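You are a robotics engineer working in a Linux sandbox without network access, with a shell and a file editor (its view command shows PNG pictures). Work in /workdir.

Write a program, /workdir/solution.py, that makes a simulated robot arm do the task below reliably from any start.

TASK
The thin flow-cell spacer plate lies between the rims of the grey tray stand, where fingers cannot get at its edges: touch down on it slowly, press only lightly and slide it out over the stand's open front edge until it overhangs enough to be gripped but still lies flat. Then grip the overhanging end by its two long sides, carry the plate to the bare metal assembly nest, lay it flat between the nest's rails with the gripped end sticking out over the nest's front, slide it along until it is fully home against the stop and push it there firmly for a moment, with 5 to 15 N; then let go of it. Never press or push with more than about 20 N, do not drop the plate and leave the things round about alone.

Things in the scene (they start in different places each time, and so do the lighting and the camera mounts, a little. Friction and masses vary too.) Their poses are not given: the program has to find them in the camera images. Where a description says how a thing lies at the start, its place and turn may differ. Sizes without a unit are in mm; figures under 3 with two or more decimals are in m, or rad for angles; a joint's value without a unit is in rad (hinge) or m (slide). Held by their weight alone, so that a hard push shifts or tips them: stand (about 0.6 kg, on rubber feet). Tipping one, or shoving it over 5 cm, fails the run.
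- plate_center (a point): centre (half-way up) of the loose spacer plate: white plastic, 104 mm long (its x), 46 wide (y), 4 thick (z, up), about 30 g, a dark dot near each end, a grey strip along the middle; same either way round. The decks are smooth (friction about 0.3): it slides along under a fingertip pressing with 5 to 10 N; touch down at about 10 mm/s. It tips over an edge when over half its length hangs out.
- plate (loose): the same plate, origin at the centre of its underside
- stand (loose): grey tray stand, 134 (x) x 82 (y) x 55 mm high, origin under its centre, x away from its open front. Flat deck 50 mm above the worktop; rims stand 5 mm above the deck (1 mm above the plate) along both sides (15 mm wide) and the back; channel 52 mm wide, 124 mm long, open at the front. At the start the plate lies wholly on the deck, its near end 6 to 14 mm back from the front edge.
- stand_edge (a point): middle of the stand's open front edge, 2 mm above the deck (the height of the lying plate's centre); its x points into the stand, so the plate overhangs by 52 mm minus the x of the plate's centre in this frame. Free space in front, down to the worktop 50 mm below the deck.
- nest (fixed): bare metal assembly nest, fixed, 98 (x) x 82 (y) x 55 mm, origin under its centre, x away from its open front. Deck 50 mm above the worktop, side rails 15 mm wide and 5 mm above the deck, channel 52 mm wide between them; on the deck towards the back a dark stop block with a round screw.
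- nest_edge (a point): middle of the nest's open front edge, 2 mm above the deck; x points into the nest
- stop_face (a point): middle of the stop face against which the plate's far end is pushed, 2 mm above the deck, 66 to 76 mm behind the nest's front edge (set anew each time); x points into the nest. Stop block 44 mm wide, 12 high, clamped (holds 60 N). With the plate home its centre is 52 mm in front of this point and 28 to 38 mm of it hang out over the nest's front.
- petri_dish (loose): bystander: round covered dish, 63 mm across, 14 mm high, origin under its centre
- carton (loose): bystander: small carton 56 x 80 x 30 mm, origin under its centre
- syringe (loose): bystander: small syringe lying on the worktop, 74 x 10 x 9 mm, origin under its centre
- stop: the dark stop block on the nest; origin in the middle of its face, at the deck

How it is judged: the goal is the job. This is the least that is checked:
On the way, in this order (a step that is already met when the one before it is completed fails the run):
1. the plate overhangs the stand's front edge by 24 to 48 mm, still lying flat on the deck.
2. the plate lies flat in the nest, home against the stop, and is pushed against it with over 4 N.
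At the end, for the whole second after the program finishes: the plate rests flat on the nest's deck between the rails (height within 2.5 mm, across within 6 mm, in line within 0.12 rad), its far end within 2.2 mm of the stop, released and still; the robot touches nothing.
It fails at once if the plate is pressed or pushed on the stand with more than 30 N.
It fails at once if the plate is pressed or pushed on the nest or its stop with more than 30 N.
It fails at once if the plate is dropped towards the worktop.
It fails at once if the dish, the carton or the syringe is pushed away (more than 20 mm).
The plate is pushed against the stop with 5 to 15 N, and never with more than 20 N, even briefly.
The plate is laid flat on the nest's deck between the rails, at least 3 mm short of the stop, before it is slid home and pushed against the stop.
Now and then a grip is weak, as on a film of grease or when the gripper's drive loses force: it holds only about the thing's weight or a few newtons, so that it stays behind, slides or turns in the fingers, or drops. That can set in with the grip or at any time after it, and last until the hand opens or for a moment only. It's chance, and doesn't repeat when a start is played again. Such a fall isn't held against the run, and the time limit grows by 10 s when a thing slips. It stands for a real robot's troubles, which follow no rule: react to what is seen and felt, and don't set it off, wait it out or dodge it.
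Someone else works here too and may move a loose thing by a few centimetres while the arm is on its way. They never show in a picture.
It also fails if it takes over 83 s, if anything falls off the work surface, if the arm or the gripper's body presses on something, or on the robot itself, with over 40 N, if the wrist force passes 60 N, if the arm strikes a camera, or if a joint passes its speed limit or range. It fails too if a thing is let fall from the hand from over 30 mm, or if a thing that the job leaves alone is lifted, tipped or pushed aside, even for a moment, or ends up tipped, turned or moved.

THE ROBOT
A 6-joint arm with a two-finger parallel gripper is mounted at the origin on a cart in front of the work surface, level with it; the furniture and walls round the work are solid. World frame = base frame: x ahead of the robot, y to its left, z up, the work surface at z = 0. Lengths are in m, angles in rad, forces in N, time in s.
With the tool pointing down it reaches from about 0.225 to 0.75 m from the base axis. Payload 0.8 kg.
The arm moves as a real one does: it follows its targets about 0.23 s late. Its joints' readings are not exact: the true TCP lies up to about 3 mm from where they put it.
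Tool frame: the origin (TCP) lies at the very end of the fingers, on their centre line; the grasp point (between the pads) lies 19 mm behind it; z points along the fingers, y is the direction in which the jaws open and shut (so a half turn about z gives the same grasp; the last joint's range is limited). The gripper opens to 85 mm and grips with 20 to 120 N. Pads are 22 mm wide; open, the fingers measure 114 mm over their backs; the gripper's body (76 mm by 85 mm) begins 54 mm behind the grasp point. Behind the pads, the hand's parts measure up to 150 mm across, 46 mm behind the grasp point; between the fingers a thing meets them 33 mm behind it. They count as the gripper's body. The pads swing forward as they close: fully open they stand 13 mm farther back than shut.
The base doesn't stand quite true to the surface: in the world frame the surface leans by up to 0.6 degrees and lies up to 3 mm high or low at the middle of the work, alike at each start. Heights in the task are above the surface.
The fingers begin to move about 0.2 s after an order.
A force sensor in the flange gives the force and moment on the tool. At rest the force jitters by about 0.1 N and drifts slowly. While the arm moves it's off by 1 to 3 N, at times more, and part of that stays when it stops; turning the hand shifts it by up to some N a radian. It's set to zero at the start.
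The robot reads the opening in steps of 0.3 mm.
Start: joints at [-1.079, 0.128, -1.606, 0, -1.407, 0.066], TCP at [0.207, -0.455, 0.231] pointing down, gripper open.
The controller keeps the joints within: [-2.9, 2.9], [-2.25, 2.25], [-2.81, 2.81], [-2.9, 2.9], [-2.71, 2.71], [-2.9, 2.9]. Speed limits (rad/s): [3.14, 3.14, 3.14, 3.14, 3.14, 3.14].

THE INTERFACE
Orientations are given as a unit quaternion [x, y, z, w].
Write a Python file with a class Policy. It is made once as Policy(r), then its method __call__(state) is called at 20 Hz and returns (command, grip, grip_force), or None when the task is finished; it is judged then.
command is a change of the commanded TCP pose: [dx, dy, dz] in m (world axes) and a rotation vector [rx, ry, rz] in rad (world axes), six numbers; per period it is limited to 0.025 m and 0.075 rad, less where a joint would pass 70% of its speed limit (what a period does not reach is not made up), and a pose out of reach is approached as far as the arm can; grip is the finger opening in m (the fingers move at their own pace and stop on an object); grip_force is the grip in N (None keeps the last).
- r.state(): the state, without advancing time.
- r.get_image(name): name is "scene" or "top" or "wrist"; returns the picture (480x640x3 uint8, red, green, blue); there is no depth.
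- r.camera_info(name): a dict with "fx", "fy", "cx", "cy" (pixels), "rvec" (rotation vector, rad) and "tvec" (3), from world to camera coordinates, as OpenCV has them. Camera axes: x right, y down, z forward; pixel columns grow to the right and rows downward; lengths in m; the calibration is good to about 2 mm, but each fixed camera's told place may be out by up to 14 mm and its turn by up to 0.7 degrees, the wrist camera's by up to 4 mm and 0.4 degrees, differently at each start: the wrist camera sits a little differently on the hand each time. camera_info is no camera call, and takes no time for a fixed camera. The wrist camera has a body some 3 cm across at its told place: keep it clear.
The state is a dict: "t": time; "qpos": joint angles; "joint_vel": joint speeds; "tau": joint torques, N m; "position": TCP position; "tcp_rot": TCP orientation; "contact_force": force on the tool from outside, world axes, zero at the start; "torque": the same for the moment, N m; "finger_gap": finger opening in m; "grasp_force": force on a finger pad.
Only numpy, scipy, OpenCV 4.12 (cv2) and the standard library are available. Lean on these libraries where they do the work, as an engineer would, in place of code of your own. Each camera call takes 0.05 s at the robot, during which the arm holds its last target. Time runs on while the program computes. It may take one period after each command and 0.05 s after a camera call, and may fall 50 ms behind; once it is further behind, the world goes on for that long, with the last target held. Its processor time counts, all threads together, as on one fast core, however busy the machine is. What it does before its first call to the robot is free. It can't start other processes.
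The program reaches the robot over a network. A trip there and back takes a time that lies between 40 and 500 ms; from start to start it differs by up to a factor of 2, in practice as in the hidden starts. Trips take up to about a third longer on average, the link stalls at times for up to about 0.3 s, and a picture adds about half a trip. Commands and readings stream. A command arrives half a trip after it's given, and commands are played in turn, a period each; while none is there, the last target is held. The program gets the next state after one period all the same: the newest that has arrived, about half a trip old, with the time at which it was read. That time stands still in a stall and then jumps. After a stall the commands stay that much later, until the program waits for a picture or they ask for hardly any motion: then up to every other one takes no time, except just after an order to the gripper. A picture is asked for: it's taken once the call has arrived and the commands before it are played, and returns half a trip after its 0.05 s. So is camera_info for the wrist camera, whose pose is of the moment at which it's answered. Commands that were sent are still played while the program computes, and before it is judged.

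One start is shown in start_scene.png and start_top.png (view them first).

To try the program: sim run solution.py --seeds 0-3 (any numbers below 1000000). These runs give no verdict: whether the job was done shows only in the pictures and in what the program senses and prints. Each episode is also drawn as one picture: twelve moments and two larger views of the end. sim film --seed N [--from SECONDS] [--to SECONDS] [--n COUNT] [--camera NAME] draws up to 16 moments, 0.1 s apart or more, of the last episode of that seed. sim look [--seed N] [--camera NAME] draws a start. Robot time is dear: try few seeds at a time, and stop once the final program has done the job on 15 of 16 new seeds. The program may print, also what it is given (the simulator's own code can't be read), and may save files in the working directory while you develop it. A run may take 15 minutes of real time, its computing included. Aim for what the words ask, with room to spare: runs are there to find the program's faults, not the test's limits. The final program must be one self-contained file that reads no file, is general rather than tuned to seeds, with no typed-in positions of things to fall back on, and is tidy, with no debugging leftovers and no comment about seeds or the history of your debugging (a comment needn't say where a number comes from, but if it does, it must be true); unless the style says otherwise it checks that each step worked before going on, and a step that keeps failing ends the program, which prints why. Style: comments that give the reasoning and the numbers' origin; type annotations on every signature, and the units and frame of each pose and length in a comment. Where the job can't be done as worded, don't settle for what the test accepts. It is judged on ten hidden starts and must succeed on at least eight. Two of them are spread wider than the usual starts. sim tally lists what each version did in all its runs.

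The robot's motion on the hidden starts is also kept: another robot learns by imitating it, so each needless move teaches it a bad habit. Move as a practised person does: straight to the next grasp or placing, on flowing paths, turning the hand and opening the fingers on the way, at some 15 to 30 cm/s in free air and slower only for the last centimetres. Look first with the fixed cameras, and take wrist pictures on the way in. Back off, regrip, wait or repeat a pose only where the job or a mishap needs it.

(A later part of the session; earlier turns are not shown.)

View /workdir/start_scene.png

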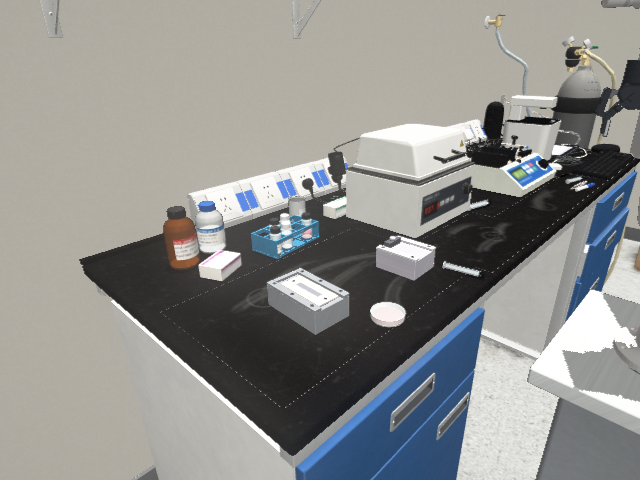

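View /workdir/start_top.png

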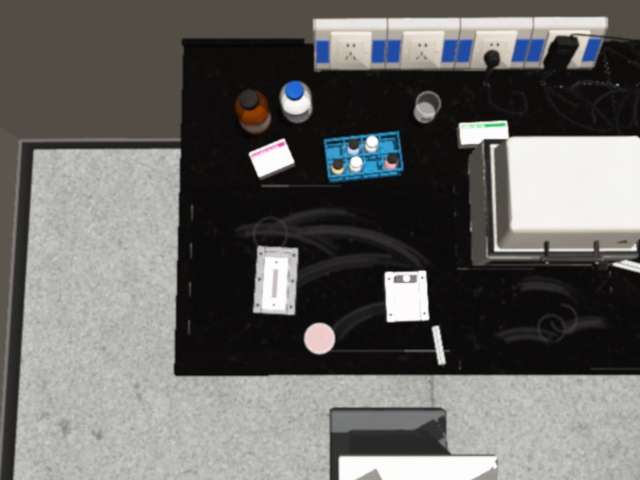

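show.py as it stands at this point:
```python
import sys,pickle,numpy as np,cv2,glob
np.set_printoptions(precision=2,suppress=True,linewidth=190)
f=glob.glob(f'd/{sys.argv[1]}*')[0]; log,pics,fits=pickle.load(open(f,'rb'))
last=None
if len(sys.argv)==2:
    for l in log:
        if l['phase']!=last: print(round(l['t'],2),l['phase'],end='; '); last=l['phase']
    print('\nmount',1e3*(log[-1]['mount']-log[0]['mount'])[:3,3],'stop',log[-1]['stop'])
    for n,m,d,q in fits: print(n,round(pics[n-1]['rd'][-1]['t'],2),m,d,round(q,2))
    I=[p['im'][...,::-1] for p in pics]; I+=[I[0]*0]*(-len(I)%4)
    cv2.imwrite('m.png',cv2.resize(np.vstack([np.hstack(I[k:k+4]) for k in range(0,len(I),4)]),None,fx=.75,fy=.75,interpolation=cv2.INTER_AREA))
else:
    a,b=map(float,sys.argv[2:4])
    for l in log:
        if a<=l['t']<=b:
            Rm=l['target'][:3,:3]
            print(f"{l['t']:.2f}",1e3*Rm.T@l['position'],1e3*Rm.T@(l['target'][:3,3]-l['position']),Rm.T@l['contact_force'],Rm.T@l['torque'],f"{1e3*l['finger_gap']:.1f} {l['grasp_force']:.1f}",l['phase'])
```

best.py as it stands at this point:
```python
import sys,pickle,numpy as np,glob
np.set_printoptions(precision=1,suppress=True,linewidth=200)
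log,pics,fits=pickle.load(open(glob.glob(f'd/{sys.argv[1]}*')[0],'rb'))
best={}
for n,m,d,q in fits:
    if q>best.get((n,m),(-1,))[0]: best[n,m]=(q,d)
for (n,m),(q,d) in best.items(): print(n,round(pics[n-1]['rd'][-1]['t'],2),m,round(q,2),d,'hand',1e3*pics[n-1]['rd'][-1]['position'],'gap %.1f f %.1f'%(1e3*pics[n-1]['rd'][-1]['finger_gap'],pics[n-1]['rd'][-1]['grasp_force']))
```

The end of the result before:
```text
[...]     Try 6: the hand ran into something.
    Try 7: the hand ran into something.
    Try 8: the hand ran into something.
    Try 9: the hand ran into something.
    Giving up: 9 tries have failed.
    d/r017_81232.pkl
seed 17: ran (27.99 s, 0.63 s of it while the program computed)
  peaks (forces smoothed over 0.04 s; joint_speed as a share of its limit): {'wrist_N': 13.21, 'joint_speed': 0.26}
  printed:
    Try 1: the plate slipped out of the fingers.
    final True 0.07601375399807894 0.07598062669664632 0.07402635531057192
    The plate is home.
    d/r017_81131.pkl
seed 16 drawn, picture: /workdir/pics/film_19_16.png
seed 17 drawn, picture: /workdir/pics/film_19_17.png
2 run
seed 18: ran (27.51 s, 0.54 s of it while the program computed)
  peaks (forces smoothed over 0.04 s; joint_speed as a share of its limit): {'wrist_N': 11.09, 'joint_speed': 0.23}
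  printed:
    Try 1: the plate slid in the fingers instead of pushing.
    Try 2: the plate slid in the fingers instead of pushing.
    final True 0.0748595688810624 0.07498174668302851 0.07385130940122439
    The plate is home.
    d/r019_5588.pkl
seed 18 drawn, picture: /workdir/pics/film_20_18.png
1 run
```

```bash
cd /workdir; for r in r017_81131 r019 r017_81232; do python3 show.py $r | head -1; python3 best.py $r; cp m.png m_$r.png; done
```

View /workdir/m_r017_81232.png

View /workdir/m_r017_81131.png

View /workdir/pics/film_19_16.png

```text
0.04 approach_stand/glide; 3.59 approach_stand/arrive; 4.3 slide_out/press_on_plate/arrive; 5.28 slide_out/press_on_plate/glide; 5.61 slide_out/press_on_plate/touch_down; 7.22 slide_out/press_on_plate; 7.26 slide_out; 8.71 slide_out/glide; 8.86 slide_out/arrive; 9.62 grip/arrive; 10.38 grip/fingers; 10.93 carry/arrive; 11.33 carry/glide; 12.46 recover/halt; 12.77 recover/glide; 12.91 recover/fingers; 13.61 recover/search_for_plate/arrive; 15.88 recover/inspect/arrive; 16.93 grip/arrive; 17.77 grip/fingers; 18.32 carry/arrive; 19.18 carry/glide; 19.94 carry/arrive; 20.83 lay/arrive; 21.41 lay/glide; 21.55 lay/touch_down; 23.01 lay; 23.05 push_home; 25.36 let_go/fingers; 25.8 let_go/arrive; 26.4 ; 
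1 0.21 stand 1.0 [542.8 397.9   0.   -3.9  -0.    0. ] hand [ 206.4 -455.1  230.7] gap 85.5 f 0.0
1 0.21 nest 1.0 [483.7 101.    0.    3.3  -0.   -0. ] hand [ 206.4 -455.1  230.7] gap 85.5 f 0.0
1 0.21 stop 0.92 [516.6 102.7   0.    2.   -0.   -0. ] hand [ 206.4 -455.1  230.7] gap 85.5 f 0.0
2 4.48 seam 1.0 [ 529.   390.9  138.4 -161.6  -90.   157.8] hand [529.4 394.  132.4] gap 0.0 f 0.0
2 4.48 stand 0.88 [560.2 390.5   4.1  -3.3  -0.    0. ] hand [529.4 394.  132.4] gap 0.0 f 0.0
2 4.48 plate 1.0 [550.8 390.1  54.1  -4.3  -0.   -0. ] hand [529.4 394.  132.4] gap 0.0 f 0.0
3 5.47 stand 0.92 [558.7 389.5   4.1  -3.4   0.   -0. ] hand [562.3 389.   72.6] gap 0.0 f 0.0
4 9.82 stand 0.64 [558.1 390.4   3.7  -3.4   0.   -0. ] hand [465.8 394.7  76. ] gap 66.0 f 0.0
4 9.82 plate 1.0 [509.2 391.5  53.8  -4.4   0.   -0. ] hand [465.8 394.7  76. ] gap 66.0 f 0.0
5 11.51 plate 0.84 [508.6 390.7  69.6  -4.1   0.8  -0.2] hand [466.6 394.6  69. ] gap 44.4 f 40.9
6 14.78 plate 0.98 [498.9 285.7   8.5   8.4  -3.    0.6] hand [469.7 247.3 202.7] gap 66.0 f 0.0
7 17.12 plate 1.0 [498.4 286.6   4.    8.7  -0.2   0.2] hand [456.6 279.2  29.8] gap 66.0 f 0.0
8 19.35 plate 0.9 [498.6 286.6  73.3   9.    0.   -0. ] hand [456.4 280.1  78.6] gap 42.9 f 40.6
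9 20.13 plate 0.83 [485.8 200.1  83.7   3.4   0.   -0. ] hand [439.5 174.8  84. ] gap 42.9 f 40.6
10 21.0 plate 0.73 [467.7  93.3  72.9   3.4   1.6  -0.1] hand [424.9  90.2  74.2] gap 42.9 f 40.6
10 21.0 nest 0.88 [499.8  91.9   4.2   3.6  -0.   -0. ] hand [424.9  90.2  74.2] gap 42.9 f 40.6
11 26.59 nest 0.95 [499.8  92.    3.2   3.6  -0.   -0. ] hand [432.9  87.2 118. ] gap 66.0 f 0.0
11 26.59 plate 0.96 [474.9  89.8  51.9   3.8   2.5  -1.2] hand [432.9  87.2 118. ] gap 66.0 f 0.0
0.05 approach_stand/glide; 2.83 approach_stand/arrive; 3.78 slide_out/press_on_plate/arrive; 4.88 slide_out/press_on_plate/glide; 5.2 slide_out/press_on_plate/touch_down; 6.35 slide_out/press_on_plate; 6.4 slide_out; 7.69 slide_out/glide; 7.85 slide_out/arrive; 8.55 grip/arrive; 9.33 grip/fingers; 9.93 carry/arrive; 10.33 carry/glide; 10.87 carry/arrive; 11.7 lay/arrive; 12.27 lay/glide; 12.41 lay/touch_down; 13.52 lay; 13.57 push_home; 15.62 recover/halt; 15.67 recover/fingers; 16.31 recover/inspect/arrive; 16.95 grip/arrive; 17.62 grip/fingers; 18.17 push_home; 19.17 recover/halt; 19.21 recover/fingers; 19.87 recover/inspect/arrive; 20.52 grip/arrive; 21.19 grip/fingers; 21.74 push_home; 24.99 let_go/fingers; 25.38 let_go/arrive; 25.94 ; 
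1 0.21 stand 0.99 [575.2 165.5   0.  -12.    0.    0. ] hand [ 206.4 -455.   230.6] gap 85.5 f 0.0
1 0.21 nest 1.0 [500.4 294.4   0.    1.9  -0.    0. ] hand [ 206.4 -455.   230.6] gap 85.5 f 0.0
1 0.21 stop 0.92 [533.3 294.    0.    1.7  -0.    0. ] hand [ 206.4 -455.   230.6] gap 85.5 f 0.0
2 4.08 seam 1.0 [ 574.5  160.4  130.8  112.9  -90.  -124.9] hand [570.1 164.3 127.9] gap 0.0 f 0.0
2 4.08 stand 0.86 [574.5 155.5   3.7 -11.5   0.   -0. ] hand [570.1 164.3 127.9] gap 0.0 f 0.0
2 4.08 plate 0.81 [566.6 156.4  53.7 -10.6   0.   -0. ] hand [570.1 164.3 127.9] gap 0.0 f 0.0
3 5.05 stand 0.75 [573.7 155.1   2.9 -11.6  -0.    0. ] hand [578.4 154.2  72.4] gap 0.0 f 0.0
4 8.72 stand 0.68 [574.5 155.9   4.6 -11.5  -0.    0. ] hand [484.1 172.   76.7] gap 66.0 f 0.0
4 8.72 plate 0.98 [525.4 164.4  54.5 -10.7  -0.3   0.1] hand [484.1 172.   76.7] gap 66.0 f 0.0
5 10.53 plate 0.85 [524.4 163.6  70.5 -10.5   0.1   0.1] hand [483.6 172.2  69.4] gap 44.4 f 40.8
6 11.04 plate 0.85 [516.2 188.9  84.6  -3.4  -0.1  -0. ] hand [464.3 207.5  75.6] gap 44.4 f 40.8
7 11.87 plate 0.88 [466.6 280.5  72.8   1.7   3.    0.2] hand [423.6 280.2  65.7] gap 46.0 f 2.4
7 11.87 nest 0.88 [498.1 286.5   3.7   2.7   0.   -0. ] hand [423.6 280.2  65.7] gap 46.0 f 2.4
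8 15.83 plate 0.92 [472.1 284.9  53.9   2.6  -0.2  -0.1] hand [435.  283.4  44. ] gap 45.8 f 6.9
9 17.12 plate 0.93 [471.5 284.6  53.9   2.6   0.    0. ] hand [433.4 282.8  76. ] gap 66.0 f 0.0
10 19.39 plate 0.92 [472.1 284.1  53.4   2.5   1.1  -0. ] hand [434.8 282.6  44.6] gap 46.0 f 2.1
11 20.69 plate 0.91 [471.4 283.5  53.5   2.4   1.   -0.6] hand [433.5 282.2  76.2] gap 66.0 f 0.0
12 26.12 nest 0.93 [498.3 286.3   4.6   2.6  -0.   -0. ] hand [430.4 281.7 107. ] gap 66.0 f 0.0
12 26.12 plate 0.98 [472.3 283.6  54.6   2.6   0.   -0. ] hand [430.4 281.7 107. ] gap 66.0 f 0.0
0.03 approach_stand/glide; 2.53 approach_stand/arrive; 3.28 slide_out/press_on_plate/arrive; 4.28 slide_out/press_on_plate/glide; 4.57 slide_out/press_on_plate/touch_down; 5.72 slide_out/press_on_plate; 5.77 slide_out; 7.17 slide_out/glide; 7.32 slide_out/arrive; 8.12 grip/arrive; 9.03 grip/fingers; 9.62 carry/arrive; 10.03 carry/glide; 10.85 carry/level_plate/halt; 11.16 recover/halt; 11.25 recover/fingers; 11.51 recover/search_for_plate/arrive; 13.79 recover/inspect/arrive; 14.59 recover/halt; 14.64 recover/fingers; 14.69 recover/halt; 14.74 recover/fingers; 14.79 recover/halt; 14.84 recover/fingers; 14.89 recover/search_for_plate/glide; 15.14 recover/search_for_plate/arrive; 17.23 recover/inspect/arrive; 18.02 recover/halt; 18.12 recover/fingers; 18.17 recover/halt; 18.23 recover/fingers; 18.27 recover/halt; 18.32 recover/fingers; 18.38 recover/search_for_plate/glide; 18.62 recover/search_for_plate/arrive; 20.77 recover/inspect/arrive; 21.57 recover/halt; 21.68 recover/fingers; 21.73 ; 
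1 0.16 stand 1.0 [488.8 134.7   0.   -4.3  -0.   -0. ] hand [ 206.4 -455.1  230.7] gap 85.5 f 0.0
1 0.16 nest 0.88 [601.6 314.6   0.   10.9  -0.    0. ] hand [ 206.4 -455.1  230.7] gap 85.5 f 0.0
1 0.16 stop 0.88 [631.2 320.4   0.   12.2  -0.    0. ] hand [ 206.4 -455.1  230.7] gap 85.5 f 0.0
2 3.48 seam 1.0 [478.6 126.8 136.4   8.5 -90.  -12.8] hand [476.7 129.8 131.8] gap 0.0 f 0.0
2 3.48 stand 0.86 [498.1 145.9   3.1  -3.8  -0.    0. ] hand [476.7 129.8 131.8] gap 0.0 f 0.0
2 3.48 plate 1.0 [495.3 144.8  53.1  -4.6   0.   -0. ] hand [476.7 129.8 131.8] gap 0.0 f 0.0
3 4.42 stand 0.86 [498.4 145.5   2.9  -3.8  -0.   -0. ] hand [506.3 143.   72.2] gap 0.0 f 0.0
4 8.32 stand 0.63 [498.3 146.5   3.8  -3.8   0.    0. ] hand [405.1 150.7  76.4] gap 66.0 f 0.0
4 8.32 plate 0.99 [448.7 147.6  54.1  -4.7   0.   -0. ] hand [405.1 150.7  76.4] gap 66.0 f 0.0
5 10.2 plate 0.87 [448.8 147.   71.   -4.4   0.   -0. ] hand [406.1 150.9  68.4] gap 44.4 f 40.9
6 10.98 plate 0.99 [507.9 230.3  53.9   9.9   0.4   1.4] hand [477.5 238.8  76.4] gap 52.1 f 0.0
7 12.74 plate 1.0 [516.9 238.7   8.4   9.8  -0.2  -0.2] hand [517.2 264.9 203. ] gap 66.0 f 0.0
8 16.18 plate 1.0 [516.3 239.    6.    9.8  -1.1  -0. ] hand [496.9 234.7 201.8] gap 66.0 f 0.0
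9 19.73 plate 1.0 [516.4 239.    6.2   9.7  -1.3   0.3] hand [496.3 235.  202.4] gap 66.0 f 0.0
```

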